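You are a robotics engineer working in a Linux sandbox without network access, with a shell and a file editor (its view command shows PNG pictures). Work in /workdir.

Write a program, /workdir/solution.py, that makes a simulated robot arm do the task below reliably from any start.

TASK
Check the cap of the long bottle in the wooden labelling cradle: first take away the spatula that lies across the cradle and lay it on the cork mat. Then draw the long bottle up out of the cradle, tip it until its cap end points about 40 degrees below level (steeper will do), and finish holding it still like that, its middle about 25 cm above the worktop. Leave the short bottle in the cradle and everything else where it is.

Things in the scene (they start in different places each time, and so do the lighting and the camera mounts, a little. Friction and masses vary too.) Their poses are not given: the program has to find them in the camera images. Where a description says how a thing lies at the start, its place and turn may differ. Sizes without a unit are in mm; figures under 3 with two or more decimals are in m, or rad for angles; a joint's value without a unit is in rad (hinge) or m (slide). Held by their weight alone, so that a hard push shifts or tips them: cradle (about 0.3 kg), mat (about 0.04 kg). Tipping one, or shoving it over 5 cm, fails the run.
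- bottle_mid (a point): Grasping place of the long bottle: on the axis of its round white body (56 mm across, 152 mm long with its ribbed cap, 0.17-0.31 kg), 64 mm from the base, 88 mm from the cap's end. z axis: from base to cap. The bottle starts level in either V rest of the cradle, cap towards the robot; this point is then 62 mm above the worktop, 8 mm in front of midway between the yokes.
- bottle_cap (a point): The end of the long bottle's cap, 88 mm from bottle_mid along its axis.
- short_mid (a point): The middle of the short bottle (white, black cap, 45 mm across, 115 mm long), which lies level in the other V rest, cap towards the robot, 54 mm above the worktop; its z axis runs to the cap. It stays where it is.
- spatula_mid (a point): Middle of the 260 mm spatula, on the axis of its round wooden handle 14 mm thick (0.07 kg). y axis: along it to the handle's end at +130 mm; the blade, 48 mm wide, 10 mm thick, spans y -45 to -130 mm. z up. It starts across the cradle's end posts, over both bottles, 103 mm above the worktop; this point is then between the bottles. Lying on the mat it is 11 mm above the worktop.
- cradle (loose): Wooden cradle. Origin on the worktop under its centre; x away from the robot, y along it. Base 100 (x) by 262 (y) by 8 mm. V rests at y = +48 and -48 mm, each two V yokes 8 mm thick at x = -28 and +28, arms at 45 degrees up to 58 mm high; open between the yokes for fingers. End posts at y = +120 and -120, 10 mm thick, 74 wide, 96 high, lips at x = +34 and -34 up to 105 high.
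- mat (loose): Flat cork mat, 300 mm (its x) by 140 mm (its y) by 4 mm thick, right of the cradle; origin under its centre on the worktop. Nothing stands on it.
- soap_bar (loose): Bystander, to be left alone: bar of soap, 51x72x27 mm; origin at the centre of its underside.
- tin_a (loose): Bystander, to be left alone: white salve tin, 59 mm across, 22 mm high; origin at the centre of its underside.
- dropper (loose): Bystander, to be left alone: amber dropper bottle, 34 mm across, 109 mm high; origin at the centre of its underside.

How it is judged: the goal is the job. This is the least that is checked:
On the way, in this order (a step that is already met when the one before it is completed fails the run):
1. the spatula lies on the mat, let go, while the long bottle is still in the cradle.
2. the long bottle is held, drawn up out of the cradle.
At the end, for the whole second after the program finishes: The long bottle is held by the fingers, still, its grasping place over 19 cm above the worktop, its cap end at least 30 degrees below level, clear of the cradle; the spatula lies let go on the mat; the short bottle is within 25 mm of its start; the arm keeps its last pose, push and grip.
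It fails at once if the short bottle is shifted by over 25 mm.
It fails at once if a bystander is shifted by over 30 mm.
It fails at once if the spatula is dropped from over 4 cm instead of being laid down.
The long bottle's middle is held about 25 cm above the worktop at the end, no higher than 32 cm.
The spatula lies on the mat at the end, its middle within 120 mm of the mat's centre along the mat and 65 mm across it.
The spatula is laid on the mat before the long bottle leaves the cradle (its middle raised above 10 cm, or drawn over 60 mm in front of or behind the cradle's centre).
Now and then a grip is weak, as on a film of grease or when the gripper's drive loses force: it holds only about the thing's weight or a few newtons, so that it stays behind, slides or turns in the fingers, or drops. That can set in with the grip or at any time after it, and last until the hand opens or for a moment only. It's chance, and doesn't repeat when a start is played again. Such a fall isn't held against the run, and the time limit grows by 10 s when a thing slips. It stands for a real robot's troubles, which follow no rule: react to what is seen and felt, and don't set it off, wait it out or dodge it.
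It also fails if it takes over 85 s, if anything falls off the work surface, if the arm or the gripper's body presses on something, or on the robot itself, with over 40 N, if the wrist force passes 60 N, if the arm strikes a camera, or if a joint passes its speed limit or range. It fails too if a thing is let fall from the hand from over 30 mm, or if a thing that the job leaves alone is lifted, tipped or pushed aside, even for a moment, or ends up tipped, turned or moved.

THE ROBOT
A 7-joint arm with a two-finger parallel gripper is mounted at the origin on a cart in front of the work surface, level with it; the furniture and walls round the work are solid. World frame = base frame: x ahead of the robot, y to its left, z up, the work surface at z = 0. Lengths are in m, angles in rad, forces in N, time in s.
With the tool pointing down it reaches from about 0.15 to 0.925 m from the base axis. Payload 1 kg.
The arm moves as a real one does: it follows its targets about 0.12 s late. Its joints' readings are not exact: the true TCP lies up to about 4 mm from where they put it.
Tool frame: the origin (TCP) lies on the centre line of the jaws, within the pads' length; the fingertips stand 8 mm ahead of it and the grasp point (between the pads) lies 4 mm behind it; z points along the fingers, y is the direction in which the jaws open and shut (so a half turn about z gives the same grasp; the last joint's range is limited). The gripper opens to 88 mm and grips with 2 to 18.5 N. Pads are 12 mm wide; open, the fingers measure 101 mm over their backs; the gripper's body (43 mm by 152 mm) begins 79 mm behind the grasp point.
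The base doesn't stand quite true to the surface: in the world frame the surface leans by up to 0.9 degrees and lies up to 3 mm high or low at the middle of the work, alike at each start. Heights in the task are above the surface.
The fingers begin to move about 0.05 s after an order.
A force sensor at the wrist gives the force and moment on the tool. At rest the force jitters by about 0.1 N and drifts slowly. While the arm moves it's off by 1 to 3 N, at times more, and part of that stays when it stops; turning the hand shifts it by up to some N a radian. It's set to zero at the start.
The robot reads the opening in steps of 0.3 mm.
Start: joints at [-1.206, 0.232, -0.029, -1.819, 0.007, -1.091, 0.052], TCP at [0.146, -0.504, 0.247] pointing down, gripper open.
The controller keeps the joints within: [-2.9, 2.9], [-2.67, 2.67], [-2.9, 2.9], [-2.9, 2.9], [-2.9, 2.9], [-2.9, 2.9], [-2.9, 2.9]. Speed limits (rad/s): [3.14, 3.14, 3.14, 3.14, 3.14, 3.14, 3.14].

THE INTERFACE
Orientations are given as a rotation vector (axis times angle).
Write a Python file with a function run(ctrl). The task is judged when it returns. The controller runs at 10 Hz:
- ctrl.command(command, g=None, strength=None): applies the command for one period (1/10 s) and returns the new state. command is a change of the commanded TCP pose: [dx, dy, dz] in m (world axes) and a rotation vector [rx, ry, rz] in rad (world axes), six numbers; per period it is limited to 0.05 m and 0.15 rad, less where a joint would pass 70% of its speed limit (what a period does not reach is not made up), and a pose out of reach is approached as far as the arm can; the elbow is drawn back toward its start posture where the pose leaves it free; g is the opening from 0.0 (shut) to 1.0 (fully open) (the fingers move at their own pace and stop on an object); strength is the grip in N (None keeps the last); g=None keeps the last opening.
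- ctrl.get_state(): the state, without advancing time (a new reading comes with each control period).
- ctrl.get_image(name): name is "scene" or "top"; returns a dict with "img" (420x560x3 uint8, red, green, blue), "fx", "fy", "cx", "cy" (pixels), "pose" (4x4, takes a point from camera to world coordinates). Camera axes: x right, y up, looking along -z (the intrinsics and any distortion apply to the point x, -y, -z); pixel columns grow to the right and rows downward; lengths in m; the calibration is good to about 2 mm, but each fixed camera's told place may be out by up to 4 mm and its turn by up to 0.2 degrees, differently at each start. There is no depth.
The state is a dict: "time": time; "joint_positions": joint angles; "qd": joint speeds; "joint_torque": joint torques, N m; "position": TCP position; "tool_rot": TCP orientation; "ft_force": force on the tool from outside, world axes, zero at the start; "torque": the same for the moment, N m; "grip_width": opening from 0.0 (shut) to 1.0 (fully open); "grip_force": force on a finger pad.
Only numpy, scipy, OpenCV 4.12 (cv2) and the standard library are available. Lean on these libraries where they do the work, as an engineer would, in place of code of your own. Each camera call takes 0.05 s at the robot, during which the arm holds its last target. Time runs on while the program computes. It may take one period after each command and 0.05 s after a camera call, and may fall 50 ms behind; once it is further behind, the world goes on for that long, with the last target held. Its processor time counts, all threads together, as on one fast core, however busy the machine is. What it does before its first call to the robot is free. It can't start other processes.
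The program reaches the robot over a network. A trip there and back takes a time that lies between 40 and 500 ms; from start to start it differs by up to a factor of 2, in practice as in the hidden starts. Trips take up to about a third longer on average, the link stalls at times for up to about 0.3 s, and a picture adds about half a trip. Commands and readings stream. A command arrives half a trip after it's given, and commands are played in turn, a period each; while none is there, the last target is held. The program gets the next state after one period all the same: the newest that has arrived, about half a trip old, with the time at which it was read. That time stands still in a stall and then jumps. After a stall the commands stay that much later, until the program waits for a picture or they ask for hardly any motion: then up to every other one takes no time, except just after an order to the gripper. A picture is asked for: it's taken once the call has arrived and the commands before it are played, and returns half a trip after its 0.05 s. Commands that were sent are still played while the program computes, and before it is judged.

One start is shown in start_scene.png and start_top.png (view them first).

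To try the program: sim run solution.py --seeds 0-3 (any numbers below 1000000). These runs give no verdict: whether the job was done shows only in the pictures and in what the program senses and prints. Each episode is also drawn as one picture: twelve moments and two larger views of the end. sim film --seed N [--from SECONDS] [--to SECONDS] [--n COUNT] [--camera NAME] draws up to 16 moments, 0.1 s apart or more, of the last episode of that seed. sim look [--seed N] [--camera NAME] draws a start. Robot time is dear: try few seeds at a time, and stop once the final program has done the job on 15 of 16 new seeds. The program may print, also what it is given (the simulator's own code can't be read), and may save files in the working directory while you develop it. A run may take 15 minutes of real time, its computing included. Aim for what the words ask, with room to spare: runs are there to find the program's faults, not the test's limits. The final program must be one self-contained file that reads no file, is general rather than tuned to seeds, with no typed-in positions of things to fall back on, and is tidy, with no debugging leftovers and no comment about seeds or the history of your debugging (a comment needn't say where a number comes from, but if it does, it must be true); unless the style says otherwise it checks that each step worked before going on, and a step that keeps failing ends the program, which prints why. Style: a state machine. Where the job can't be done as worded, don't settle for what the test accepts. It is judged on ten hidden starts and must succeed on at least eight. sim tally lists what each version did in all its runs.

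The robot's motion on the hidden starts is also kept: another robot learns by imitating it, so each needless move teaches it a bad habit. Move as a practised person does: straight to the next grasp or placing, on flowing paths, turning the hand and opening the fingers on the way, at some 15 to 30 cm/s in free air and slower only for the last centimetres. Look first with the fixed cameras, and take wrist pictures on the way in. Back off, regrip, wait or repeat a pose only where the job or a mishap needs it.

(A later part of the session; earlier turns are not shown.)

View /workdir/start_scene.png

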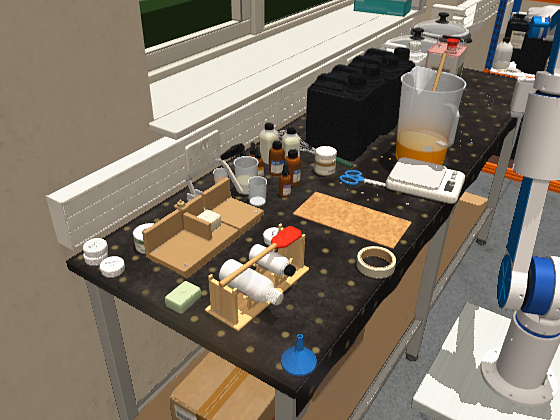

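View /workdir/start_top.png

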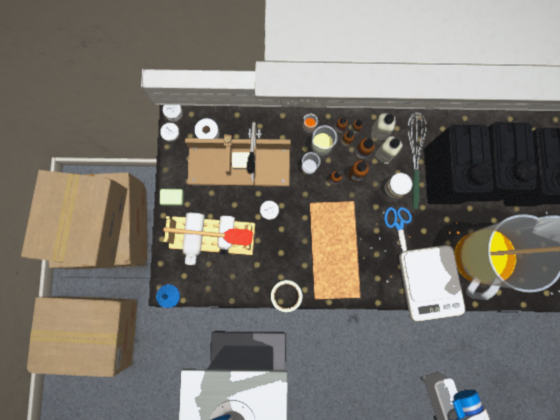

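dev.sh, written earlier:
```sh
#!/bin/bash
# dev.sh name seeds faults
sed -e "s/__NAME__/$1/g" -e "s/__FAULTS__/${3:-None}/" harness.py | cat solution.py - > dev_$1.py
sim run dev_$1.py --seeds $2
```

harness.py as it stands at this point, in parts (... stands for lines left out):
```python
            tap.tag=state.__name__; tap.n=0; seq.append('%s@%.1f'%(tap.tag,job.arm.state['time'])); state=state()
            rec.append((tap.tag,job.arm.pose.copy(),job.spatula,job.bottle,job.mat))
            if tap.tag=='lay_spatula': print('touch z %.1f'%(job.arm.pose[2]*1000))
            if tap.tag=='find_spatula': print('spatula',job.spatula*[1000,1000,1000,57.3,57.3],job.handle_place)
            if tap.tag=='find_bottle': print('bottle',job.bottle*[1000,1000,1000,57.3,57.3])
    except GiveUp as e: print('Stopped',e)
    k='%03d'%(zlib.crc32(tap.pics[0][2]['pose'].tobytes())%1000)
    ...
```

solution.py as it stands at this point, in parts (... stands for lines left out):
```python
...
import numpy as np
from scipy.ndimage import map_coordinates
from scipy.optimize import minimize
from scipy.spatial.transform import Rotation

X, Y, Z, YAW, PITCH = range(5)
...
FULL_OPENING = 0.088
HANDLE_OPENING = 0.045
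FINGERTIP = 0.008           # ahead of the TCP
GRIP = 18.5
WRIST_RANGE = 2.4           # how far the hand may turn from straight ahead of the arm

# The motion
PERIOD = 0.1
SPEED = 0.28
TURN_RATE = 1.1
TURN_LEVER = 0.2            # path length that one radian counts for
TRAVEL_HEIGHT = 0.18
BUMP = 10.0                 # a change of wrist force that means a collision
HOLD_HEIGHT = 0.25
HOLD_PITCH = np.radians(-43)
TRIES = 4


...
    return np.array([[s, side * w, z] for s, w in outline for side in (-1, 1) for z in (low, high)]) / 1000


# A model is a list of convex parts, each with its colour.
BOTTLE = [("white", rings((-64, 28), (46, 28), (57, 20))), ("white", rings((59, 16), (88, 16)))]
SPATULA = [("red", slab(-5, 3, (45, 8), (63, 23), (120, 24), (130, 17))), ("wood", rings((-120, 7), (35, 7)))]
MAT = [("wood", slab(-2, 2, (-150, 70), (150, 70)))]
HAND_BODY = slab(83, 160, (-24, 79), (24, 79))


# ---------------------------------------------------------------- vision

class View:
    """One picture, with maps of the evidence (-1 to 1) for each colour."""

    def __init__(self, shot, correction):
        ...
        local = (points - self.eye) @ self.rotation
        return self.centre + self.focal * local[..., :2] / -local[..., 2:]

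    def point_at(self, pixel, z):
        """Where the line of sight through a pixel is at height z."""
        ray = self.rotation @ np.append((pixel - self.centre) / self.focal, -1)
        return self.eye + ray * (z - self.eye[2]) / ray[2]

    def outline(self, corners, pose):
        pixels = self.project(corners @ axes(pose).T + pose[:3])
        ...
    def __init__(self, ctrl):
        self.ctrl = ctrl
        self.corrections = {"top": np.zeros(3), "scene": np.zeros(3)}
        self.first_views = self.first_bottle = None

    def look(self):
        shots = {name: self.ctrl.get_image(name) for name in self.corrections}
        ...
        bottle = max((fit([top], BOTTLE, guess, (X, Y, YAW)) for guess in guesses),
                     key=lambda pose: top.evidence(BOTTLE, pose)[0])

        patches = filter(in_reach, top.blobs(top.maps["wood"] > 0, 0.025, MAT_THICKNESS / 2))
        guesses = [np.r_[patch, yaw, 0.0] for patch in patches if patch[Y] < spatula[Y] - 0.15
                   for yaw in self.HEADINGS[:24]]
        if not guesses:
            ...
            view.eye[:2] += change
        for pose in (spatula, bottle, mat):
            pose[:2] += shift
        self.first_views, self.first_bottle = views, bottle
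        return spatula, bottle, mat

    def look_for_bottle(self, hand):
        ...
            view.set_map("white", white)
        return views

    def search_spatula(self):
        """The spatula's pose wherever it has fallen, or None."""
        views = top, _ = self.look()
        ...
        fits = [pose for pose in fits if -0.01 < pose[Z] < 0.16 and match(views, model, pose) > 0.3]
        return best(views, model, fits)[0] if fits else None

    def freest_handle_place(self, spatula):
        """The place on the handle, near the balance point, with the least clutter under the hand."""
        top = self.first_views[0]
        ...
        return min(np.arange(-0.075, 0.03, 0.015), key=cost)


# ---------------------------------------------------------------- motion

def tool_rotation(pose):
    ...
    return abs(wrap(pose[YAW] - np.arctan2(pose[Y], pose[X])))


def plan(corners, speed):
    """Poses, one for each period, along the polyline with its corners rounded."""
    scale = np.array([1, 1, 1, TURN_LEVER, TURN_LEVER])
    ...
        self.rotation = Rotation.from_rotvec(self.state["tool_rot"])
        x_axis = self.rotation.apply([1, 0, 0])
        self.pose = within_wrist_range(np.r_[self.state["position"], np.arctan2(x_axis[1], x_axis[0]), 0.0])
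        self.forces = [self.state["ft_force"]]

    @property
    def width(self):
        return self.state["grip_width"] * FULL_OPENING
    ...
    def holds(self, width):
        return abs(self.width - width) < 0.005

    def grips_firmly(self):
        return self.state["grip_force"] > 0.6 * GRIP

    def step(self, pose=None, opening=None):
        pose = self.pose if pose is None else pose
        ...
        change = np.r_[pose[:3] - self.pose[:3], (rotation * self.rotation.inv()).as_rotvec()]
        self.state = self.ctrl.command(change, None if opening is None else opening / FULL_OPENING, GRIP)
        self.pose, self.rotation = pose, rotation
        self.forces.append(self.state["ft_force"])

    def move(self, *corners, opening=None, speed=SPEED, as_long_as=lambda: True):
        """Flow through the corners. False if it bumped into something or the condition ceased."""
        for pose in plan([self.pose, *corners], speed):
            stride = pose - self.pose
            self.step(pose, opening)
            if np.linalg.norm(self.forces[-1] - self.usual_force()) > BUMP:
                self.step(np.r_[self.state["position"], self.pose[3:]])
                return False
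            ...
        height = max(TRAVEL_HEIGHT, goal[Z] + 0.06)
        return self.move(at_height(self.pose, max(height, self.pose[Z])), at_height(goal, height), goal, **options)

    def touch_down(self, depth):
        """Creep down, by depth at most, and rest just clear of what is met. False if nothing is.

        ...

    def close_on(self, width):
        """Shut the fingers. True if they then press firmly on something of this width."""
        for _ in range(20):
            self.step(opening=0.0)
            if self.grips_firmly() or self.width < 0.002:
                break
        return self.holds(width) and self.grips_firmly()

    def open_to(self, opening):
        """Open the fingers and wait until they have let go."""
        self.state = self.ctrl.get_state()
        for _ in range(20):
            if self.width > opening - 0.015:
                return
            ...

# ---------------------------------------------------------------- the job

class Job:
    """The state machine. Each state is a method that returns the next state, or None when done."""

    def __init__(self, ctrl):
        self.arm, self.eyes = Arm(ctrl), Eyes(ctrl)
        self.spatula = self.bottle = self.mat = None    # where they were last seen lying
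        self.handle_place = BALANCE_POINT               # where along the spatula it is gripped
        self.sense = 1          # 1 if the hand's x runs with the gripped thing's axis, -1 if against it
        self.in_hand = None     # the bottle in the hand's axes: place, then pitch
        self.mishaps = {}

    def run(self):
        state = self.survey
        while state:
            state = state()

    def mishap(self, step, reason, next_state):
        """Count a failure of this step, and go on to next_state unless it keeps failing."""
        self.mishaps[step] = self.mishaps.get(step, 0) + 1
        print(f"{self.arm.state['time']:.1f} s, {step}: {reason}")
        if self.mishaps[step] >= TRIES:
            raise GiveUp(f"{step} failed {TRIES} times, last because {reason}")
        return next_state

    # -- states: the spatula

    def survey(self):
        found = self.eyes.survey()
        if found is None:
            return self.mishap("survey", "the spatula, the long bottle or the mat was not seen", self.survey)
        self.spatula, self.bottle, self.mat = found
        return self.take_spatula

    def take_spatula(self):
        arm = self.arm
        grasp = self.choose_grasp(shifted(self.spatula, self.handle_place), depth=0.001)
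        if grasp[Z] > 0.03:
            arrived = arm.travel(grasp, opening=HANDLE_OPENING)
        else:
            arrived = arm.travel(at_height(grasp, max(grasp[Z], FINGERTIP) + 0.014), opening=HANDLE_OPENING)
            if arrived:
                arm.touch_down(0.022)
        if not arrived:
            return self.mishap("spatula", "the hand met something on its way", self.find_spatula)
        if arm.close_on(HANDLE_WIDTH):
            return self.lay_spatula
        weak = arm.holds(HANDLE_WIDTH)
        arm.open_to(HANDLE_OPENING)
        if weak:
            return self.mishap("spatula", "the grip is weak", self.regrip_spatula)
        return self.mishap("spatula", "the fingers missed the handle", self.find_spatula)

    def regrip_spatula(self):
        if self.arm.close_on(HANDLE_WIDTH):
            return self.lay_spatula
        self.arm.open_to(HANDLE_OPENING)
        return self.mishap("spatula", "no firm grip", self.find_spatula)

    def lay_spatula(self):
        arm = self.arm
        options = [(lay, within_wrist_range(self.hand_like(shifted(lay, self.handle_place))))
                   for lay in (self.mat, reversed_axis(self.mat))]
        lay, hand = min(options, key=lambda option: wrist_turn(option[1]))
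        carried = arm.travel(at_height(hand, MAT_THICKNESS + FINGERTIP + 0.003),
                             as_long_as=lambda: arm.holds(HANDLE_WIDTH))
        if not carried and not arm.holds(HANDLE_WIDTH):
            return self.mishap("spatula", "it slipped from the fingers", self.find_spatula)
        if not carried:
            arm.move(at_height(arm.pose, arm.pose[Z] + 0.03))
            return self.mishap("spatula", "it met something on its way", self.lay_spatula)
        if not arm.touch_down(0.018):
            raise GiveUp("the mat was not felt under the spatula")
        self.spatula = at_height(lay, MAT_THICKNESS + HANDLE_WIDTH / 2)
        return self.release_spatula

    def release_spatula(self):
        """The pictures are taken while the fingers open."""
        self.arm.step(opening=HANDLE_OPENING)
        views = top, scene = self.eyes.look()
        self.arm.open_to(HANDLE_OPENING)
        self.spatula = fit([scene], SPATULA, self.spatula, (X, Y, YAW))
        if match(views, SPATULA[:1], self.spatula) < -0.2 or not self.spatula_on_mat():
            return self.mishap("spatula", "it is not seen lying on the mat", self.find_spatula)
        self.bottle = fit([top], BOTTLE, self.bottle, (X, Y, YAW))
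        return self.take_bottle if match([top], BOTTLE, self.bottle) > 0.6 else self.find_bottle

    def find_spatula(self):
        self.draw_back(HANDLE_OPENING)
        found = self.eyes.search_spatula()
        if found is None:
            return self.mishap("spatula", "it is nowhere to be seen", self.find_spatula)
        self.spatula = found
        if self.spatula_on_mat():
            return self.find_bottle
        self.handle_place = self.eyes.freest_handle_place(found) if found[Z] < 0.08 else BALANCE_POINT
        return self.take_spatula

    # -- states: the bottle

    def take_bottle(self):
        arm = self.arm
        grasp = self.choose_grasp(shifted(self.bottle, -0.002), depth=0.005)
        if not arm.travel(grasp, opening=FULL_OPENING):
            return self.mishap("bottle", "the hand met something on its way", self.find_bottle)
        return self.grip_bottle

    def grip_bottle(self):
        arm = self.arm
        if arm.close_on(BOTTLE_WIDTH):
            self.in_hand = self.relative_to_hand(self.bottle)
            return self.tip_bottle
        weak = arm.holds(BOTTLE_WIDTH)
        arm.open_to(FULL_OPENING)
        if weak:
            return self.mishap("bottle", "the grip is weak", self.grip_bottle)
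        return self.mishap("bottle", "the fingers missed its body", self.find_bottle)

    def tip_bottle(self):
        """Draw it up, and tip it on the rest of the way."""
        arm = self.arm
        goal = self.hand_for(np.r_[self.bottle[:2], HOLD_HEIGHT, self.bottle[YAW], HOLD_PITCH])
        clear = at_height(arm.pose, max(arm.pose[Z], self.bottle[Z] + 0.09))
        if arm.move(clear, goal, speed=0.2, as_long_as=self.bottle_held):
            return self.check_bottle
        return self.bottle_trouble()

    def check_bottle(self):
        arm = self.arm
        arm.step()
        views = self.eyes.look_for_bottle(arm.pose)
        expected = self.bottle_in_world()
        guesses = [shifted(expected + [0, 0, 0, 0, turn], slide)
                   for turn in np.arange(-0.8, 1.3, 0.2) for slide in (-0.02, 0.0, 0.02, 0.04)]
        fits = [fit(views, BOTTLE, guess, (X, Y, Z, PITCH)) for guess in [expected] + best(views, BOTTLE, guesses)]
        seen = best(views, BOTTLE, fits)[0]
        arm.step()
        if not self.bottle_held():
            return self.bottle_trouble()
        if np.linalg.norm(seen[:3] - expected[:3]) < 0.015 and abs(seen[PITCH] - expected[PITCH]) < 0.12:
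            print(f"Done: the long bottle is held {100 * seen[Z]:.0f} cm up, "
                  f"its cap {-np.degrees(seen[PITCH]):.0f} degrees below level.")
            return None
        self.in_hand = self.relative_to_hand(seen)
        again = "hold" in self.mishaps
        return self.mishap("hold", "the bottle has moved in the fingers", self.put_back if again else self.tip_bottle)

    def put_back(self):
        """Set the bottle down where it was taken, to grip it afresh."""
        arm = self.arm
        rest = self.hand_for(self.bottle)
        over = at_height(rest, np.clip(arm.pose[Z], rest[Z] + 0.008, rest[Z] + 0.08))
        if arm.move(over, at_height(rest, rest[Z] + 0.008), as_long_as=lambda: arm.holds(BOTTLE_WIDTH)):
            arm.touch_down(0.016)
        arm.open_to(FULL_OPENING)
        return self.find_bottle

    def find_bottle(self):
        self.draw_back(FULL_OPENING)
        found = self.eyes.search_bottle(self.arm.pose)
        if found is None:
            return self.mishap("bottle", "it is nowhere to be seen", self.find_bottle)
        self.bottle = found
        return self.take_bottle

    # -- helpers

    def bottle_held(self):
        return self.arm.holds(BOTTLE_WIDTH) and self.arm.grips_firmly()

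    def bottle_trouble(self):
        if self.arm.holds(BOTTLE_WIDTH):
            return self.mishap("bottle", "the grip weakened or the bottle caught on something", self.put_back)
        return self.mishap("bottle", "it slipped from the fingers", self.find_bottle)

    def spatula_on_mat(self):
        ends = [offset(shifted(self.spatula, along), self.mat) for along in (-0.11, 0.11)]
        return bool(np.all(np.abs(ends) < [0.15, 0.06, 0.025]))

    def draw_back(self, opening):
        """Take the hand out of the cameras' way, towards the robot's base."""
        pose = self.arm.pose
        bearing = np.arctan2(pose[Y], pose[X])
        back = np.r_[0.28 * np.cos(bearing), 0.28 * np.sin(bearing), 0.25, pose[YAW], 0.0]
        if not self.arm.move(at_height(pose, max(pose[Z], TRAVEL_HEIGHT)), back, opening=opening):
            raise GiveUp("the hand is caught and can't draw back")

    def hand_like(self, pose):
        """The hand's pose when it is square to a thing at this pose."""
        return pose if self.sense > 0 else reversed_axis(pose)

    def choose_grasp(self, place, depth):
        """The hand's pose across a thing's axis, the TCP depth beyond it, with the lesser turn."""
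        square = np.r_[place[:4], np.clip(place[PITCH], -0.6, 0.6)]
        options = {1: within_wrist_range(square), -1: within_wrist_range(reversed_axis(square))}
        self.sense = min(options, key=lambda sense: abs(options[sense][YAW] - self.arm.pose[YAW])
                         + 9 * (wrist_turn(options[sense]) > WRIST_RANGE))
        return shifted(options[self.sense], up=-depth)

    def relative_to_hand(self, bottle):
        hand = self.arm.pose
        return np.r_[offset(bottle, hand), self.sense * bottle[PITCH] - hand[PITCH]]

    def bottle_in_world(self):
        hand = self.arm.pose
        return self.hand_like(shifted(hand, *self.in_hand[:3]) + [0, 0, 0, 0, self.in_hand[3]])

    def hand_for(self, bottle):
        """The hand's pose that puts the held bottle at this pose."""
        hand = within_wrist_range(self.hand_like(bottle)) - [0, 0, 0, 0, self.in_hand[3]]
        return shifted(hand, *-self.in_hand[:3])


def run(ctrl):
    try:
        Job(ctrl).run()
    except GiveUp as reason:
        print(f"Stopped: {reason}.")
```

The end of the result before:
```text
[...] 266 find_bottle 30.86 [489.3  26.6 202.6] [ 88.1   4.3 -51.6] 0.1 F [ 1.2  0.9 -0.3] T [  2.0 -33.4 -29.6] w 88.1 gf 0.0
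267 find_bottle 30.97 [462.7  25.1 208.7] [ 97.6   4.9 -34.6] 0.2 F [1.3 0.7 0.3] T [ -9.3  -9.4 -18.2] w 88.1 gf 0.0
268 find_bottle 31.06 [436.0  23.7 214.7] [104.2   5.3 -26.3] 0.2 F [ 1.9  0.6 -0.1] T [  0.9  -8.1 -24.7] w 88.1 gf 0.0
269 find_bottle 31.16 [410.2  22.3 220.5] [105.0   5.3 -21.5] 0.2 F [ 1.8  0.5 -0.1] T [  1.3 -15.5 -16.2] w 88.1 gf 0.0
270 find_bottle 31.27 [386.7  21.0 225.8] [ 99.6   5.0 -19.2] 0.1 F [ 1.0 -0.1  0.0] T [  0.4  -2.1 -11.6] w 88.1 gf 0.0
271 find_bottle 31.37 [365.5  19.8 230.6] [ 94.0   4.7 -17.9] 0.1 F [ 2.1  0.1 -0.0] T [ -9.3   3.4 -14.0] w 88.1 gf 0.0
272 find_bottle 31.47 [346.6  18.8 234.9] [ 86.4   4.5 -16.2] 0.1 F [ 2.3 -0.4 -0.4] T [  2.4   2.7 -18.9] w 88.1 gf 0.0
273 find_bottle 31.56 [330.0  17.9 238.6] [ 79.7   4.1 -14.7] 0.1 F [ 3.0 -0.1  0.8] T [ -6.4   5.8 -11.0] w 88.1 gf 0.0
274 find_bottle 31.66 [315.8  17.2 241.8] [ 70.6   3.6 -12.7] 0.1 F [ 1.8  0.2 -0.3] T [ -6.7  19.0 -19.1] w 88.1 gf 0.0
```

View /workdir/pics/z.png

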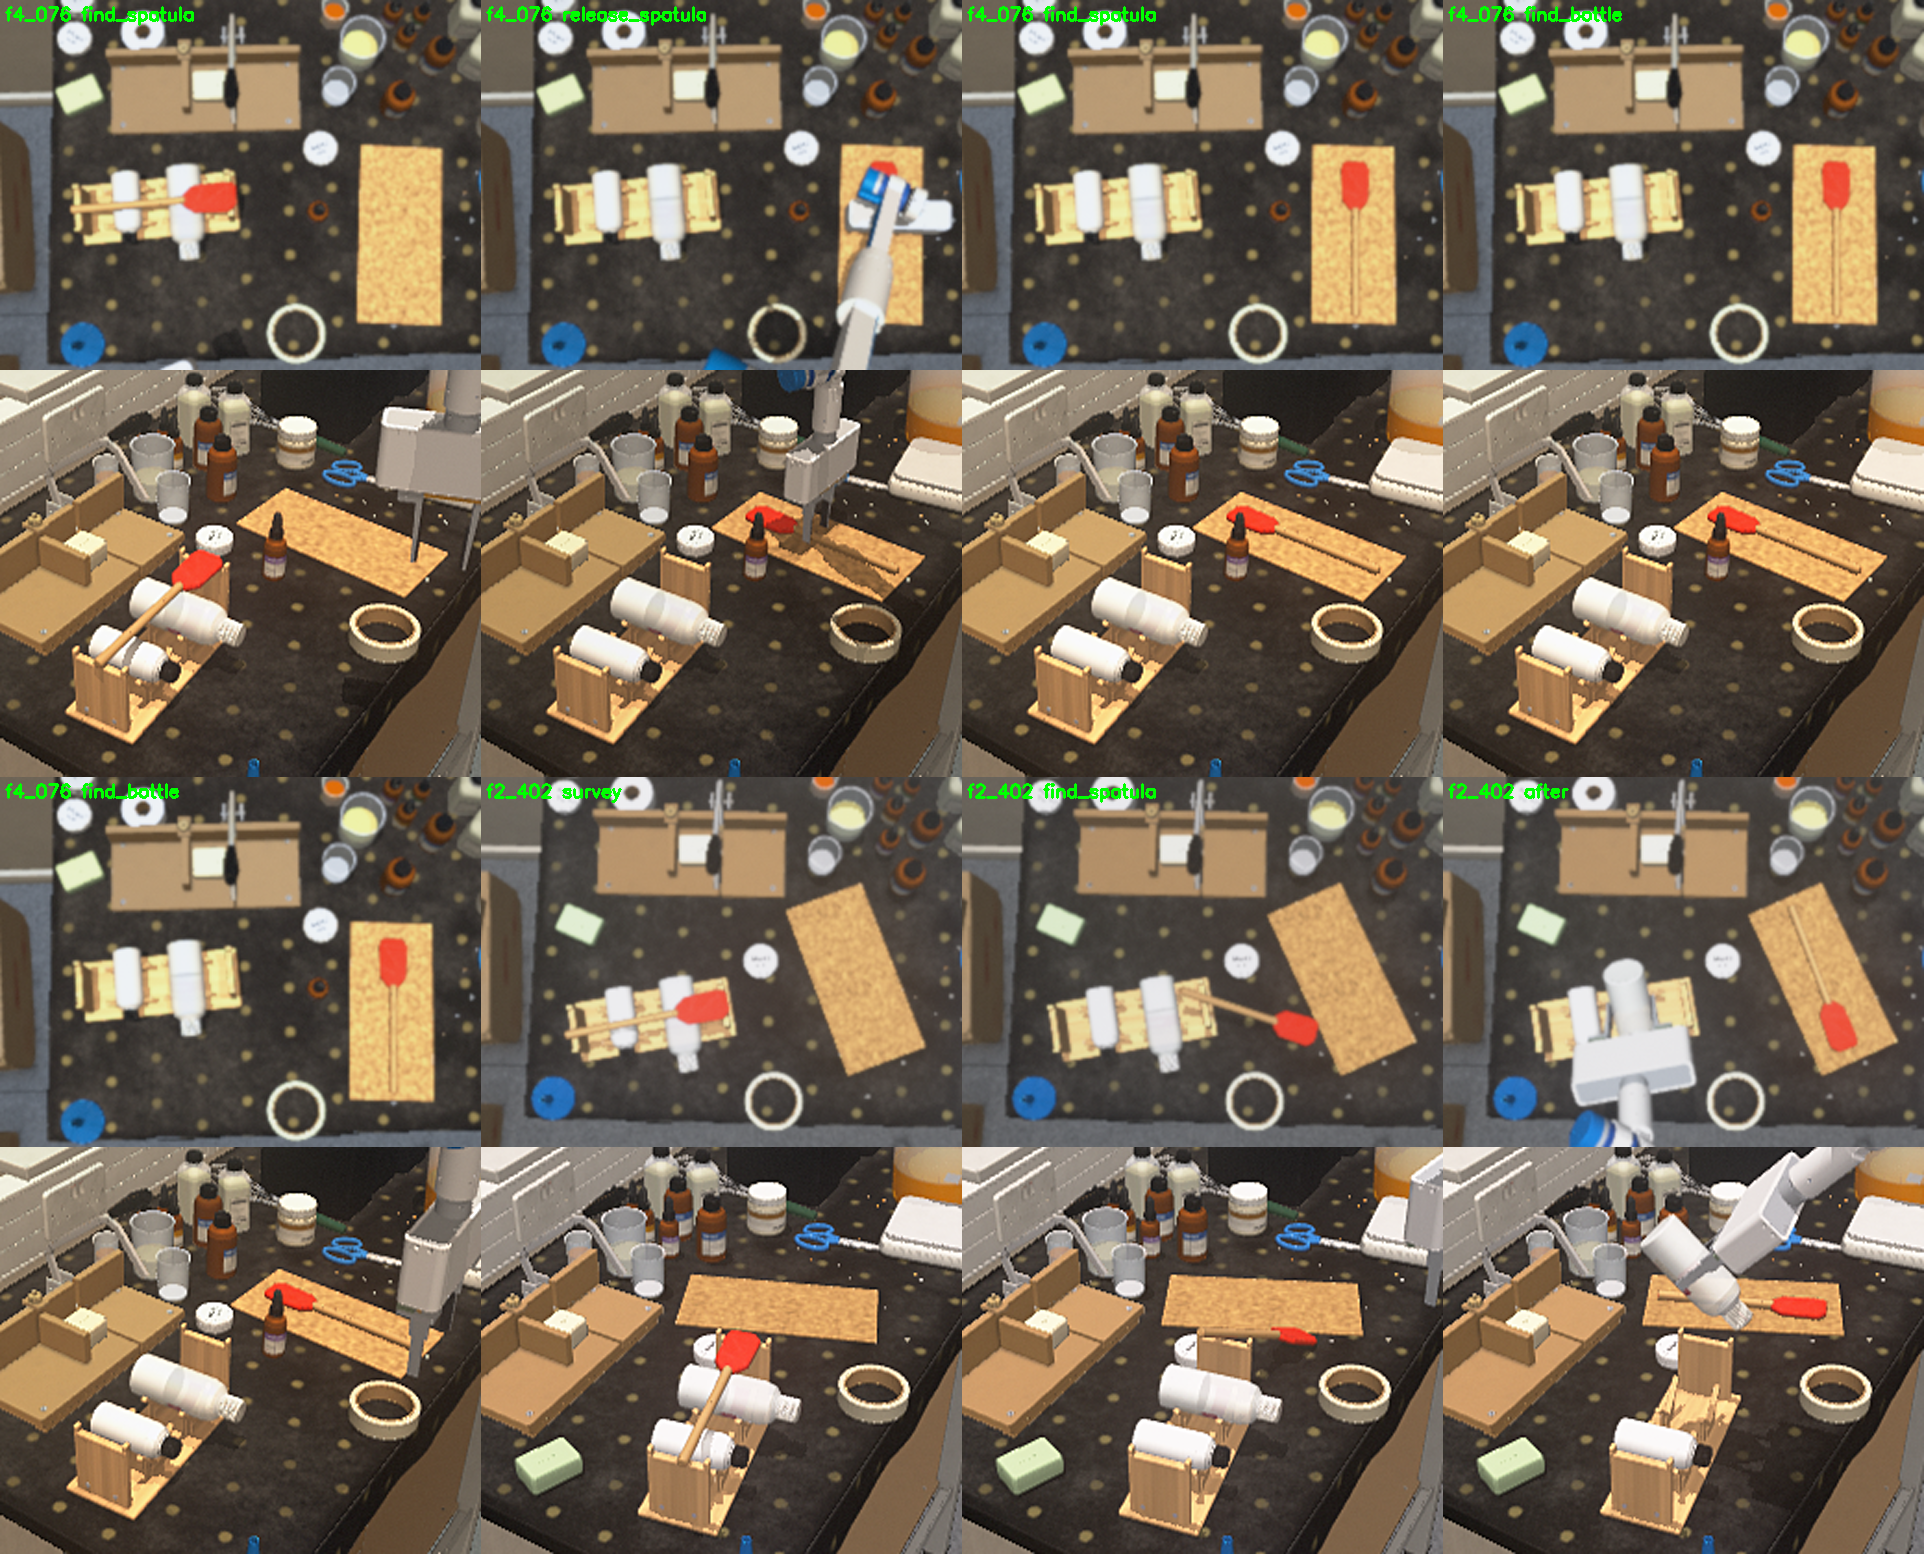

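```bash
cd /workdir; cp solution.py old1.py; python3 - <<'E'
s=open('solution.py').read()
def rep(a,b):
    global s
    assert s.count(a)==1,(s.count(a),a)
    s=s.replace(a,b)
def between(a,b,new):
    global s
    i=s.index(a); j=s.index(b,i); s=s[:i]+new+s[j:]
rep("from scipy.spatial.transform","from scipy.spatial.distance import cdist\nfrom scipy.spatial.transform")
rep("HOLD_PITCH = np.radians(-43)\n","HOLD_PITCH = np.radians(-42)\n")
rep('''# A model is a list''','''def patch(along, left, z):
    """Points all over a level rectangle, from its two ranges and its height in mm."""
    spans = [np.linspace(low, high, 2 + int(high - low) // 8) for low, high in (along, left)]
    return np.array([[a, b, z] for a in spans[0] for b in spans[1]]) / 1000


# A model is a list''')
rep('''HAND_BODY = slab(83, 160, (-24, 79), (24, 79))
''','''HAND_BODY = slab(83, 160, (-24, 79), (24, 79))

# Tops of the end posts, the yokes and the short bottle, in the axes of a cradle whose left rest has the long one.
CRADLE_TOPS = np.vstack([patch((-37, 37), (y - 5, y + 5), 105) for y in (-120, 120)]
                        + [patch((x - 4, x + 4), (-90, 90), 58) for x in (-28, 28)]
                        + [patch((-58, 58), (-70, -26), 77)])
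''')
rep('''        self.first_views = self.first_bottle = None
''','''        self.first_views = self.first_bottle = self.first_mat = self.cradle = None
''')
rep('''        self.first_views, self.first_bottle = views, bottle
''','''        self.first_views, self.first_bottle, self.first_mat = views, bottle, mat
        side = np.sign(offset(bottle, centre)[Y])
        cradle = at_height(shifted(bottle, -0.008, -side * REST_OFFSET), 0.0)
        self.cradle = cradle if side > 0 else reversed_axis(cradle)
''')
rep("self.first_views = self.first_bottle = self.first_mat = self.cradle = None","self.first_views = self.first_bottle = self.first_mat = self.cradle = None")
rep('''        patches = filter(in_reach, top.blobs(top.maps["wood"] > 0, 0.025, MAT_THICKNESS / 2))
        guesses = [np.r_[patch, yaw, 0.0] for patch in patches if patch[Y] < spatula[Y] - 0.15''','''        boards = filter(in_reach, top.blobs(top.maps["wood"] > 0, 0.025, MAT_THICKNESS / 2))
        guesses = [np.r_[board, yaw, 0.0] for board in boards if board[Y] < spatula[Y] - 0.15''')
rep('''    def point_at(self, pixel, z):
        """Where the line of sight through a pixel is at height z."""
        ray = self.rotation @ np.append((pixel - self.centre) / self.focal, -1)
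        return self.eye + ray * (z - self.eye[2]) / ray[2]
''','''    def point_at(self, pixels, z):
        """Where the lines of sight through the pixels are at height z."""
        rays = ((pixels - self.centre) / self.focal) @ self.rotation[:, :2].T - self.rotation[:, 2]
        return self.eye + rays * (z - self.eye[2]) / rays[..., 2:]
''')
rep('''    def search_spatula(self):''','''    def spatula_near(self, last):
        """The spatula's pose if it still lies about where it lay, else None. The hand may be over it."""
        views = _, scene = self.look()
        pose = fit(views, SPATULA, last, (X, Y, Z, YAW))
        near = np.all(abs(pose - last) < [0.025, 0.025, 0.006, 0.15, 1])
        return pose if near and match([scene], SPATULA, pose) > 0.4 and match(views, SPATULA[:1], pose) > 0.4 else None

    def bottle_in_rest(self, hand):
        """The long bottle's pose if it lies in its V rest, else None. The hand may be over it."""
        _, scene = self.look_for_bottle(hand)
        pose = best([scene], BOTTLE, [shifted(self.first_bottle, along) for along in np.arange(-0.03, 0.03, 0.001)])[0]
        usual = match(self.first_views[1:], BOTTLE, self.first_bottle)
        return pose if match([scene], BOTTLE, pose) > 0.8 * usual else None

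    def bottle_in_hand(self, hand, expected):
        """The pose of the held bottle, which may have slid or turned between the pads."""
        views = self.look_for_bottle(hand)
        guesses = [shifted(expected + [0, 0, 0, 0, turn], slide)
                   for turn in np.arange(-0.8, 1.3, 0.2) for slide in (-0.02, 0.0, 0.02, 0.04)]
        fits = [fit(views, BOTTLE, guess, (X, Y, Z, PITCH)) for guess in [expected] + best(views, BOTTLE, guesses)]
        return fits[match(views, BOTTLE, fits[1]) > match(views, BOTTLE, fits[0]) + 0.02]

    def search_spatula(self):''')
rep("return fits[match(views, BOTTLE, fits[1]) > match(views, BOTTLE, fits[0]) + 0.02]","return fits[1] if match(views, BOTTLE, fits[1]) > match(views, BOTTLE, fits[0]) + 0.02 else fits[0]")
between("    def freest_handle_place","# ---------------------------------------------------------------- motion",'''    def obstacles(self):
        """Points on top of the cradle's parts and of all that stands about, which is taken to be tall."""
        top = self.first_views[0]
        things = np.maximum(top.maps["white"], np.maximum(top.maps["wood"], top.maps["red"])) > 0
        things &= top.mask([slab(0, 110, (-150, 90), (150, 90))], self.cradle + [0, 0, 0, np.pi / 2, 0]) == 0
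        things &= top.mask([slab(0, 4, (-158, 78), (158, 78))], self.first_mat) == 0
        things = cv2.morphologyEx(cv2.morphologyEx(things.astype(np.uint8), cv2.MORPH_CLOSE, np.ones((3, 3))),
                                  cv2.MORPH_OPEN, np.ones((8, 8)))
        clutter = top.point_at(2 * np.argwhere(things[::2, ::2])[:, ::-1], 0.05)
        clutter[:, Z] = 0.13
        return np.vstack([CRADLE_TOPS @ axes(self.cradle).T + self.cradle[:3], clutter])


''')
rep('''def plan(corners, speed):''','''def crowding(hand, opening, obstacles):
    """By how much the fingers and the hand's body, coming down to this pose, lack room among the obstacles."""
    near = obstacles[np.linalg.norm(obstacles[:, :2] - hand[:2], axis=1) < 0.18]
    finger = 500 * opening + 3
    lack = 0.0
    for part in (patch((-6, 6), (finger, finger), -8), patch((-6, 6), (-finger, -finger), -8),
                 patch((-22, 22), (-76, 76), 83)):
        points = part @ axes(hand).T + hand[:3]
        in_the_way = near[:, Z] > points[:, Z:] - 0.005
        lack += 0.012 - cdist(points[:, :2], near[:, :2]).min(where=in_the_way, initial=0.012)
    return lack


def plan(corners, speed):''')
rep('''        self.forces = [self.state["ft_force"]]
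''','''        self.forces = [self.state["ft_force"]]
        self.weak_periods = 0       # for how long the pads have not pressed firmly
''')
rep('''        self.forces.append(self.state["ft_force"])
''','''        self.forces.append(self.state["ft_force"])
        self.weak_periods = 0 if self.state["grip_force"] > 0.6 * GRIP else self.weak_periods + 1
''')
rep('''    def grips_firmly(self):
        return self.state["grip_force"] > 0.6 * GRIP
''','''    def holds_safely(self, width):
        """Neither is the thing sliding off the pads, nor has the grip lost its force."""
        return self.holds(width) and self.width > width - 0.003 and self.weak_periods < 3
''')
between("            if np.linalg.norm(self.forces[-1] - self.usual","    def touch_down",'''            bumped = np.linalg.norm(self.forces[-1] - self.usual_force()) > BUMP
            if not bumped and as_long_as():
                continue
            if bumped or stride[Z] < -0.001:
                self.step(np.r_[self.state["position"], self.pose[3:]])
            else:
                for share in (0.6, 0.25):
                    self.step(self.pose + share * stride)
            return False
        return True

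    def travel(self, goal, **options):
        """Go up, across and down to the goal, turning the hand while it is up; or straight, if it is over it."""
        if np.all(abs(goal - self.pose) < [0.015, 0.015, np.inf, 0.1, 0.2]):
            return self.move(goal, **options)
        height = max(TRAVEL_HEIGHT, goal[Z] + 0.06)
        return self.move(at_height(self.pose, max(height, self.pose[Z])), at_height(goal, height), goal, **options)

''')
rep('''            if self.grips_firmly() or self.width < 0.002:
                break
        return self.holds(width) and self.grips_firmly()
''','''            if self.weak_periods == 0 or self.width < 0.002:
                break
        return self.holds_safely(width)
''')
rep("        for _ in range(20):\n            self.step(opening=0.0)","        for _ in range(15):\n            self.step(opening=0.0)")
between("class Job:","def run(ctrl)",'''class Job:
    """The state machine. Each state is a method that returns the next state, or None when done."""

    def __init__(self, ctrl):
        self.arm, self.eyes = Arm(ctrl), Eyes(ctrl)
        self.spatula = self.bottle = self.mat = None    # where they were last seen lying
        self.handle_place = BALANCE_POINT               # where along the spatula it is gripped
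        self.body_place = -0.002                        # the same for the bottle: a little towards the yokes' gap
        self.sense = 1          # 1 if the hand's x runs with the gripped thing's axis, -1 if against it
        self.in_hand = None     # the bottle in the hand's axes: place, then pitch
        self.mishaps = {}

    def run(self):
        state = self.survey
        while state:
            state = state()

    def mishap(self, step, reason, next_state):
        """Count a failure of this step, and go on to next_state unless it keeps failing."""
        self.mishaps[step] = self.mishaps.get(step, 0) + 1
        print(f"{self.arm.state['time']:.1f} s, {step}: {reason}")
        if self.mishaps[step] >= TRIES:
            raise GiveUp(f"{step} failed {TRIES} times, last because {reason}")
        return next_state

    # -- states: the job as it goes when nothing slips

    def survey(self):
        found = self.eyes.survey()
        if found is None:
            return self.mishap("looking", "the spatula, the long bottle or the mat was not seen", self.survey)
        self.spatula, self.bottle, self.mat = found
        return self.reach_spatula

    def reach_spatula(self):
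        arm = self.arm
        self.sense = self.easier_sense(self.spatula)
        grasp = self.grasp_pose(self.spatula, self.handle_place, HANDLE_DEPTH)
        on_worktop = grasp[Z] < 0.025
        goal = at_height(grasp, max(grasp[Z], FINGERTIP) + 0.01) if on_worktop else grasp
        if not arm.travel(goal, opening=HANDLE_OPENING):
            return self.mishap("moving the spatula", "the hand met something on its way", self.search_spatula)
        if on_worktop:
            arm.touch_down(0.02)
        return self.grip_spatula

    def grip_spatula(self):
        if self.arm.close_on(HANDLE_WIDTH):
            return self.carry_spatula
        weak = self.arm.holds(HANDLE_WIDTH)
        self.arm.open_to(HANDLE_OPENING)
        if weak:
            return self.mishap("moving the spatula", "the grip is weak", self.grip_spatula)
        return self.mishap("moving the spatula", "the fingers missed the handle", self.search_spatula)

    def carry_spatula(self):
        """If the grip weakens, the spatula goes back while it is over its old place, and else on to the mat."""
        arm, start = self.arm, self.arm.pose

        def can_go_on():
            under_way = np.linalg.norm(arm.pose[:2] - start[:2]) > 0.03
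            return arm.holds(HANDLE_WIDTH) if under_way else arm.holds_safely(HANDLE_WIDTH)

        if arm.travel(self.laying_pose(), as_long_as=can_go_on):
            return self.lay_spatula
        if not arm.holds(HANDLE_WIDTH):
            return self.mishap("moving the spatula", "it slipped from the fingers", self.recheck_spatula)
        if arm.holds_safely(HANDLE_WIDTH):
            arm.move(at_height(arm.pose, arm.pose[Z] + 0.03))
            return self.mishap("moving the spatula", "it met something on its way", self.carry_spatula)
        arm.move(at_height(start, max(start[Z], arm.pose[Z] - 0.02)), start, speed=SETTING_SPEED,
                 as_long_as=lambda: arm.holds(HANDLE_WIDTH))
        return self.mishap("moving the spatula", "the grip weakened", self.recheck_spatula)

    def lay_spatula(self):
        """Touch the mat and let go. The pictures are taken while the fingers open."""
        arm = self.arm
        if not arm.touch_down(0.018):
            raise GiveUp("the mat was not felt under the spatula")
        arm.step(opening=HANDLE_OPENING)
        views = top, _ = self.eyes.look()
        arm.open_to(HANDLE_OPENING)
        self.spatula = shifted(self.sensed(arm.pose), -self.handle_place)
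        blade = SPATULA[0][1]
        if sum(np.sum(view.maps["red"][view.mask([blade], self.spatula) > 0] > 0) for view in views) < 40:
            return self.mishap("moving the spatula", "its blade is not seen on the mat", self.search_spatula)
        self.bottle = fit([top], BOTTLE, self.bottle, (X, Y, YAW))
        unmoved = np.linalg.norm(self.bottle[:2] - self.eyes.first_bottle[:2]) < 0.008
        return self.reach_bottle if unmoved and match([top], BOTTLE, self.bottle) > 0.6 else self.search_bottle

    def reach_bottle(self):
        self.sense = self.easier_sense(self.bottle)
        if self.arm.travel(self.grasp_pose(self.bottle, self.body_place, BOTTLE_DEPTH), opening=FULL_OPENING):
            return self.grip_bottle
        return self.mishap("lifting the bottle", "the hand met something on its way", self.search_bottle)

    def grip_bottle(self):
        if self.arm.close_on(BOTTLE_WIDTH):
            self.in_hand = self.relative_to_hand(self.bottle)
            return self.tip_bottle
        weak = self.arm.holds(BOTTLE_WIDTH)
        self.arm.open_to(FULL_OPENING)
        if weak:
            return self.mishap("lifting the bottle", "the grip is weak", self.grip_bottle)
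        return self.mishap("lifting the bottle", "the fingers missed its body", self.search_bottle)

    def tip_bottle(self):
        """Draw it straight up, and tip it on the rest of the way."""
        arm = self.arm
        goal = self.hand_for(np.r_[self.bottle[:2], HOLD_HEIGHT, self.bottle[YAW], HOLD_PITCH])
        clear = at_height(arm.pose, max(arm.pose[Z], CLEAR_HEIGHT))
        if arm.move(clear, goal, speed=LIFT_SPEED, as_long_as=lambda: arm.holds_safely(BOTTLE_WIDTH)):
            return self.check_bottle
        return self.bottle_trouble()

    def check_bottle(self):
        """Two looks tell whether it is held as it should be, and still."""
        arm, seen = self.arm, [self.bottle_in_world()]
        for _ in range(2):
            arm.step()
            seen.append(self.eyes.bottle_in_hand(arm.pose, seen[-1]))
            arm.step()
            if not arm.holds_safely(BOTTLE_WIDTH):
                return self.bottle_trouble()
        _, before, now = seen
        self.in_hand = self.relative_to_hand(now)
        if np.linalg.norm(now[:3] - before[:3]) > 0.004 or abs(now[PITCH] - before[PITCH]) > 0.05:
            return self.mishap("lifting the bottle", "it is sliding in the fingers", self.put_back_bottle)
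        if now[PITCH] > HOLD_PITCH + 0.07 or abs(now[Z] - HOLD_HEIGHT) > 0.02:
            return self.mishap("lifting the bottle", "it has shifted in the fingers", self.tip_bottle)
        print(f"Done: the long bottle is held {100 * now[Z]:.0f} cm up, "
              f"its cap {-np.degrees(now[PITCH]):.0f} degrees below level.")
        return None

    # -- states: after a mishap

    def recheck_spatula(self):
        """Let go, and see whether it has merely stayed behind."""
        self.arm.step(opening=HANDLE_OPENING)
        found = self.eyes.spatula_near(self.spatula)
        self.arm.open_to(HANDLE_OPENING)
        if found is None:
            return self.search_spatula
        self.spatula = found
        return self.reach_spatula

    def search_spatula(self):
        self.draw_back(HANDLE_OPENING)
        found = self.eyes.search_spatula()
        if found is None:
            return self.mishap("looking", "the spatula is nowhere to be seen", self.search_spatula)
        self.spatula = found
        ends = [offset(shifted(found, along), self.mat) for along in (-0.11, 0.11)]
        if np.all(np.abs(ends) < [0.15, 0.06, 0.025]):
            return self.search_bottle
        self.handle_place = self.freest_place(found, (-0.075, 0.025), BALANCE_POINT, HANDLE_DEPTH, HANDLE_OPENING)
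        return self.reach_spatula

    def put_back_bottle(self):
        """Set the bottle down where it was taken, to grip it afresh."""
        arm = self.arm
        rest = self.hand_for(self.bottle)
        goal = at_height(rest, rest[Z] + 0.008)
        level = at_height(rest, np.clip(arm.pose[Z], goal[Z], CLEAR_HEIGHT))
        if arm.move(level, goal, speed=SETTING_SPEED, as_long_as=lambda: arm.holds(BOTTLE_WIDTH)):
            arm.touch_down(0.016)
        return self.recheck_bottle

    def recheck_bottle(self):
        """Let go, and see whether it lies in its rest."""
        self.arm.step(opening=FULL_OPENING)
        found = self.eyes.bottle_in_rest(self.arm.pose)
        self.arm.open_to(FULL_OPENING)
        return self.search_bottle if found is None else self.go_for_bottle(found)

    def search_bottle(self):
        self.draw_back(FULL_OPENING)
        found = self.eyes.search_bottle(self.arm.pose)
        if found is None:
            return self.mishap("looking", "the long bottle is nowhere to be seen", self.search_bottle)
        if abs(found[PITCH]) > 1.3:
            raise GiveUp("the long bottle stands on end, where it can't be gripped for tipping")
        return self.go_for_bottle(found)

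    # -- helpers

    def go_for_bottle(self, found):
        self.bottle = found
        self.body_place = self.freest_place(found, (-0.045, 0.035), 0.0, BOTTLE_DEPTH, FULL_OPENING)
        return self.reach_bottle

    def bottle_trouble(self):
        if self.arm.holds(BOTTLE_WIDTH):
            return self.mishap("lifting the bottle", "the grip weakened or the bottle caught", self.put_back_bottle)
        return self.mishap("lifting the bottle", "it slipped from the fingers", self.recheck_bottle)

    def draw_back(self, opening):
        """Take the hand out of the cameras' way, towards the robot's base."""
        pose = self.arm.pose
        bearing = np.arctan2(pose[Y], pose[X])
        back = np.r_[0.28 * np.cos(bearing), 0.28 * np.sin(bearing), 0.25, pose[YAW], 0.0]
        if not self.arm.move(at_height(pose, max(pose[Z], TRAVEL_HEIGHT)), back, opening=opening):
            raise GiveUp("the hand is caught and can't draw back")

    def sensed(self, pose):
        """From the hand's axis to that of the thing it grips, or back."""
        return within_wrist_range(pose if self.sense > 0 else reversed_axis(pose))

    def easier_sense(self, thing):
        """Which way round the hand takes this thing with the lesser turn, within the wrist's range."""
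        def effort(sense):
            hand = within_wrist_range(thing if sense > 0 else reversed_axis(thing))
            return wrist_turn(hand) > WRIST_RANGE, abs(hand[YAW] - self.arm.pose[YAW])

        return min((1, -1), key=effort)

    def grasp_pose(self, thing, along, depth):
        """The hand square to the thing at a place along it, as far as it can lean, the TCP depth past its axis."""
        place = shifted(thing, along)
        return shifted(self.sensed(np.r_[place[:4], np.clip(place[PITCH], -0.6, 0.6)]), up=-depth)

    def freest_place(self, thing, span, preferred, depth, opening):
        """The place along the thing, near the preferred one, where the hand has most room."""
        obstacles = self.eyes.obstacles()
        return min(np.arange(*span, 0.0025), key=lambda along: 0.1 * abs(along - preferred)
                   + crowding(self.grasp_pose(thing, along, depth), opening, obstacles))

    def laying_pose(self):
        """The hand just above the mat, the spatula along its middle."""
        hands = [self.sensed(shifted(lay, self.handle_place)) for lay in (self.mat, reversed_axis(self.mat))]
        return at_height(min(hands, key=wrist_turn), MAT_THICKNESS + FINGERTIP + 0.003)

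    def relative_to_hand(self, bottle):
        hand = self.arm.pose
        return np.r_[offset(bottle, hand), self.sensed(bottle)[PITCH] - hand[PITCH]]

    def bottle_in_world(self):
        return self.sensed(shifted(self.arm.pose, *self.in_hand[:3]) + [0, 0, 0, 0, self.in_hand[3]])

    def hand_for(self, bottle):
        """The hand's pose that puts the held bottle at this pose."""
        return shifted(self.sensed(bottle) - [0, 0, 0, 0, self.in_hand[3]], *-self.in_hand[:3])


''')
rep("GRIP = 18.5\n","HANDLE_DEPTH = 0.001        # how far the TCP goes past the axis of what it grips\nBOTTLE_DEPTH = 0.005\nGRIP = 18.5\n")
rep("SPEED = 0.28\n","SPEED = 0.28\nLIFT_SPEED = 0.2\nSETTING_SPEED = 0.1         # for setting down what may fall from the fingers\n")
rep("TRAVEL_HEIGHT = 0.18\n","TRAVEL_HEIGHT = 0.18\nCLEAR_HEIGHT = 0.15         # above this the bottle can be tipped freely\n")
rep("TRIES = 4","TRIES = 5")
open('solution.py','w').write(s)
h=open('harness.py').read()
h=h.replace("'find_spatula':","'search_spatula' or tap.tag=='recheck_spatula':").replace("'find_bottle':","'search_bottle' or tap.tag=='recheck_bottle':").replace("job.bottle*[1000,1000,1000,57.3,57.3])","job.bottle*[1000,1000,1000,57.3,57.3],'%.4f'%job.body_place)")
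open('harness.py','w').write(h)
E
cat > t3.py <<'E'
from solution import *
import pickle,glob,sys
np.set_printoptions(precision=1,suppress=True,linewidth=200)
U=np.array([1000,1000,1000,57.3,57.3])
SHORT=[("white", rings((-57, 22.5), (28, 22.5), (39, 15)))]
class C:
    def __init__(s,P): s.P=P; s.i=0
    def get_image(s,n): return s.P[s.i+(n=='scene')][2]
for f in sys.argv[1:]:
    d=pickle.load(open(f,'rb')); P=d['pics']; c=C(P); e=Eyes(c); sp,bo,mat=e.survey()
    sh0=at_height(shifted(e.cradle,0,-0.048),0.054); sh0[3]=bo[3]
    out=[]
    lay=[i for i in range(0,len(P),2) if P[i][0] in('lay_spatula','release_spatula')]
    for i in [0]+lay[:1]+[len(P)-2]:
        c.i=i; v=e.look(); out.append(np.r_[fit(v[:1],SHORT,sh0,(0,1))[:2],fit(v[1:],SHORT,sh0,(0,1))[:2]]*1000)
    s=e.search_spatula()
    # anything else that changed between first and last top picture
    print(f,'short moved (top xy, scene xy): to lay',out[1]-out[0],'after',out[-1]-out[-2],'spatula on mat',None if s is None else offset(s,mat)*1000,'%.1f'%(wrap(2*(s-mat)[3])/2*57.3) if s is not None else '', 'bottle refit',[ (r[3]-bo)[:2]*1000 for r in d['rec'] if r[0] in('lay_spatula','release_spatula')][-1:])
E
python3 t3.py data/a_*.pkl data/f*.pkl
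(./dev.sh g1 12 "('carry_spatula',1,'weak',99)" > o1 & ./dev.sh g2 13 "('tip_bottle',1,'open',8)" > o2 & ./dev.sh g3 14 "('tip_bottle',7,'open',3)" > o3 & ./dev.sh g4 15 "('tip_bottle',16,'open',3)" > o4 & wait); cat o1 o2 o3 o4
```

```text
data/a_0.pkl short moved (top xy, scene xy): to lay [-0.3  0.2  0.2 -0.4] after [-0.5 -3.2  0.3 -2.4] spatula on mat [ -1.1 -11.5  -8.5] 1.9 bottle refit [array([ 0.9, -0.7])]
data/f1_612.pkl short moved (top xy, scene xy): to lay [ 0.1 -0.4  0.4 -0.5] after [-0.1 -1.4  0.2 -1.1] spatula on mat [  1.3 -28.8  24.4] -9.5 bottle refit [array([-0.9, -0.1])]
data/f2_402.pkl short moved (top xy, scene xy): to lay [ 0.3 -0.  -0.1 -0.3] after [-87.1 -23.5   0.8  -1.7] spatula on mat [  2.1  -9.2 -10.1] 7.9 bottle refit [array([ 0.2, -0.7])]
data/f3_496.pkl short moved (top xy, scene xy): to lay [ 0.1 -0.   0.8 -0.7] after [-3.1 -0.5 -0.3 -0.2] spatula on mat [  2.9 -27.1  23. ] -7.1 bottle refit [array([-0. ,  0.1])]
data/f4_076.pkl short moved (top xy, scene xy): to lay [ 0.1  0.1  0.  -0.3] after [-64.2 -14.9   0.6  -5. ] spatula on mat [-5.6 15.  14.2] -0.5 bottle refit [array([0., 0.])]
seed 12: ran (27.02 s, 0.39 s of it while the program computed)
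  peaks (forces smoothed over 0.04 s; joint_speed as a share of its limit): {'wrist_N': 10.91, 'joint_speed': 0.45}
  printed:
    INJECT ('carry_spatula', 1, 'weak', 99)
    6.3 s, moving the spatula: the grip weakened
    spatula [553.4  43.2 103.  -97.5   0. ] 0.015
    spatula [551.8  43.7 102.8 -96.6  -0.5] 0.015000000000000083
    touch z 7.7
    Done: the long bottle is held 25 cm up, its cap 44 degrees below level.
    193 survey@0.0 reach_spatula@0.0 grip_spatula@4.0 carry_spatula@4.5 recheck_spatula@6.3 search_spatula@7.1 reach_spatula@9.1 grip_spatula@12.0 carry_spatula@12.5 lay_spatula@15.6 reach_bottle@18.0 grip_bottle@20.9 tip_bottle@21.4 check_bottle@23.2
seed 12 drawn, picture: /workdir/pics/film_23_12.png
1 run
seed 13: ran (22.17 s, 0.21 s of it while the program computed)
  peaks (forces smoothed over 0.04 s; joint_speed as a share of its limit): {'wrist_N': 29.1, 'joint_speed': 0.44}
  printed:
    touch z 7.4
    INJECT ('tip_bottle', 1, 'open', 8)
    14.5 s, lifting the bottle: the grip weakened or the bottle caught
    bottle [ 611.3   77.5   62.  -191.6    0. ] -0.0025
    Done: the long bottle is held 25 cm up, its cap 42 degrees below level.
    522 survey@0.0 reach_spatula@0.0 grip_spatula@3.9 carry_spatula@4.4 lay_spatula@7.6 reach_bottle@10.2 grip_bottle@13.4 tip_bottle@13.9 put_back_bottle@14.5 recheck_bottle@15.1 reach_bottle@15.7 grip_bottle@16.5 tip_bottle@17.0 check_bottle@18.8
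seed 13 drawn, picture: /workdir/pics/film_24_13.png
1 run
seed 14: ran (23.26 s, 0.23 s of it while the program computed)
  peaks (forces smoothed over 0.04 s; joint_speed as a share of its limit): {'wrist_N': 11.75, 'joint_speed': 0.45}
  printed:
    touch z 8.3
    INJECT ('tip_bottle', 7, 'open', 3)
    13.6 s, lifting the bottle: it slipped from the fingers
    bottle [ 547.7   13.    62.  -148.4    0. ] 0.0125
    19.4 s, lifting the bottle: it has shifted in the fingers
    Done: the long bottle is held 25 cm up, its cap 42 degrees below level.
    798 survey@0.0 reach_spatula@0.0 grip_spatula@3.9 carry_spatula@4.4 lay_spatula@7.3 reach_bottle@9.2 grip_bottle@11.9 tip_bottle@12.4 recheck_bottle@13.6 reach_bottle@14.2 grip_bottle@15.8 tip_bottle@16.3 check_bottle@18.0 tip_bottle@19.4 check_bottle@19.9
seed 14 drawn, picture: /workdir/pics/film_22_14.png
1 run
seed 15: ran (25.44 s, 0.23 s of it while the program computed)
  peaks (forces smoothed over 0.04 s; joint_speed as a share of its limit): {'wrist_N': 14.92, 'joint_speed': 0.65}
  printed:
    touch z 7.5
    INJECT ('tip_bottle', 16, 'open', 3)
    16.8 s, lifting the bottle: it slipped from the fingers
    bottle [ 513.     5.6   62.  -193.5    0. ] 0.0000
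    Done: the long bottle is held 25 cm up, its cap 42 degrees below level.
    069 survey@0.0 reach_spatula@0.0 grip_spatula@3.9 carry_spatula@4.4 lay_spatula@7.6 reach_bottle@10.8 grip_bottle@13.6 tip_bottle@14.1 check_bottle@15.9 recheck_bottle@16.8 reach_bottle@17.6 grip_bottle@19.4 tip_bottle@19.9 check_bottle@21.7
seed 15 drawn, picture: /workdir/pics/film_25_15.png
1 run
```

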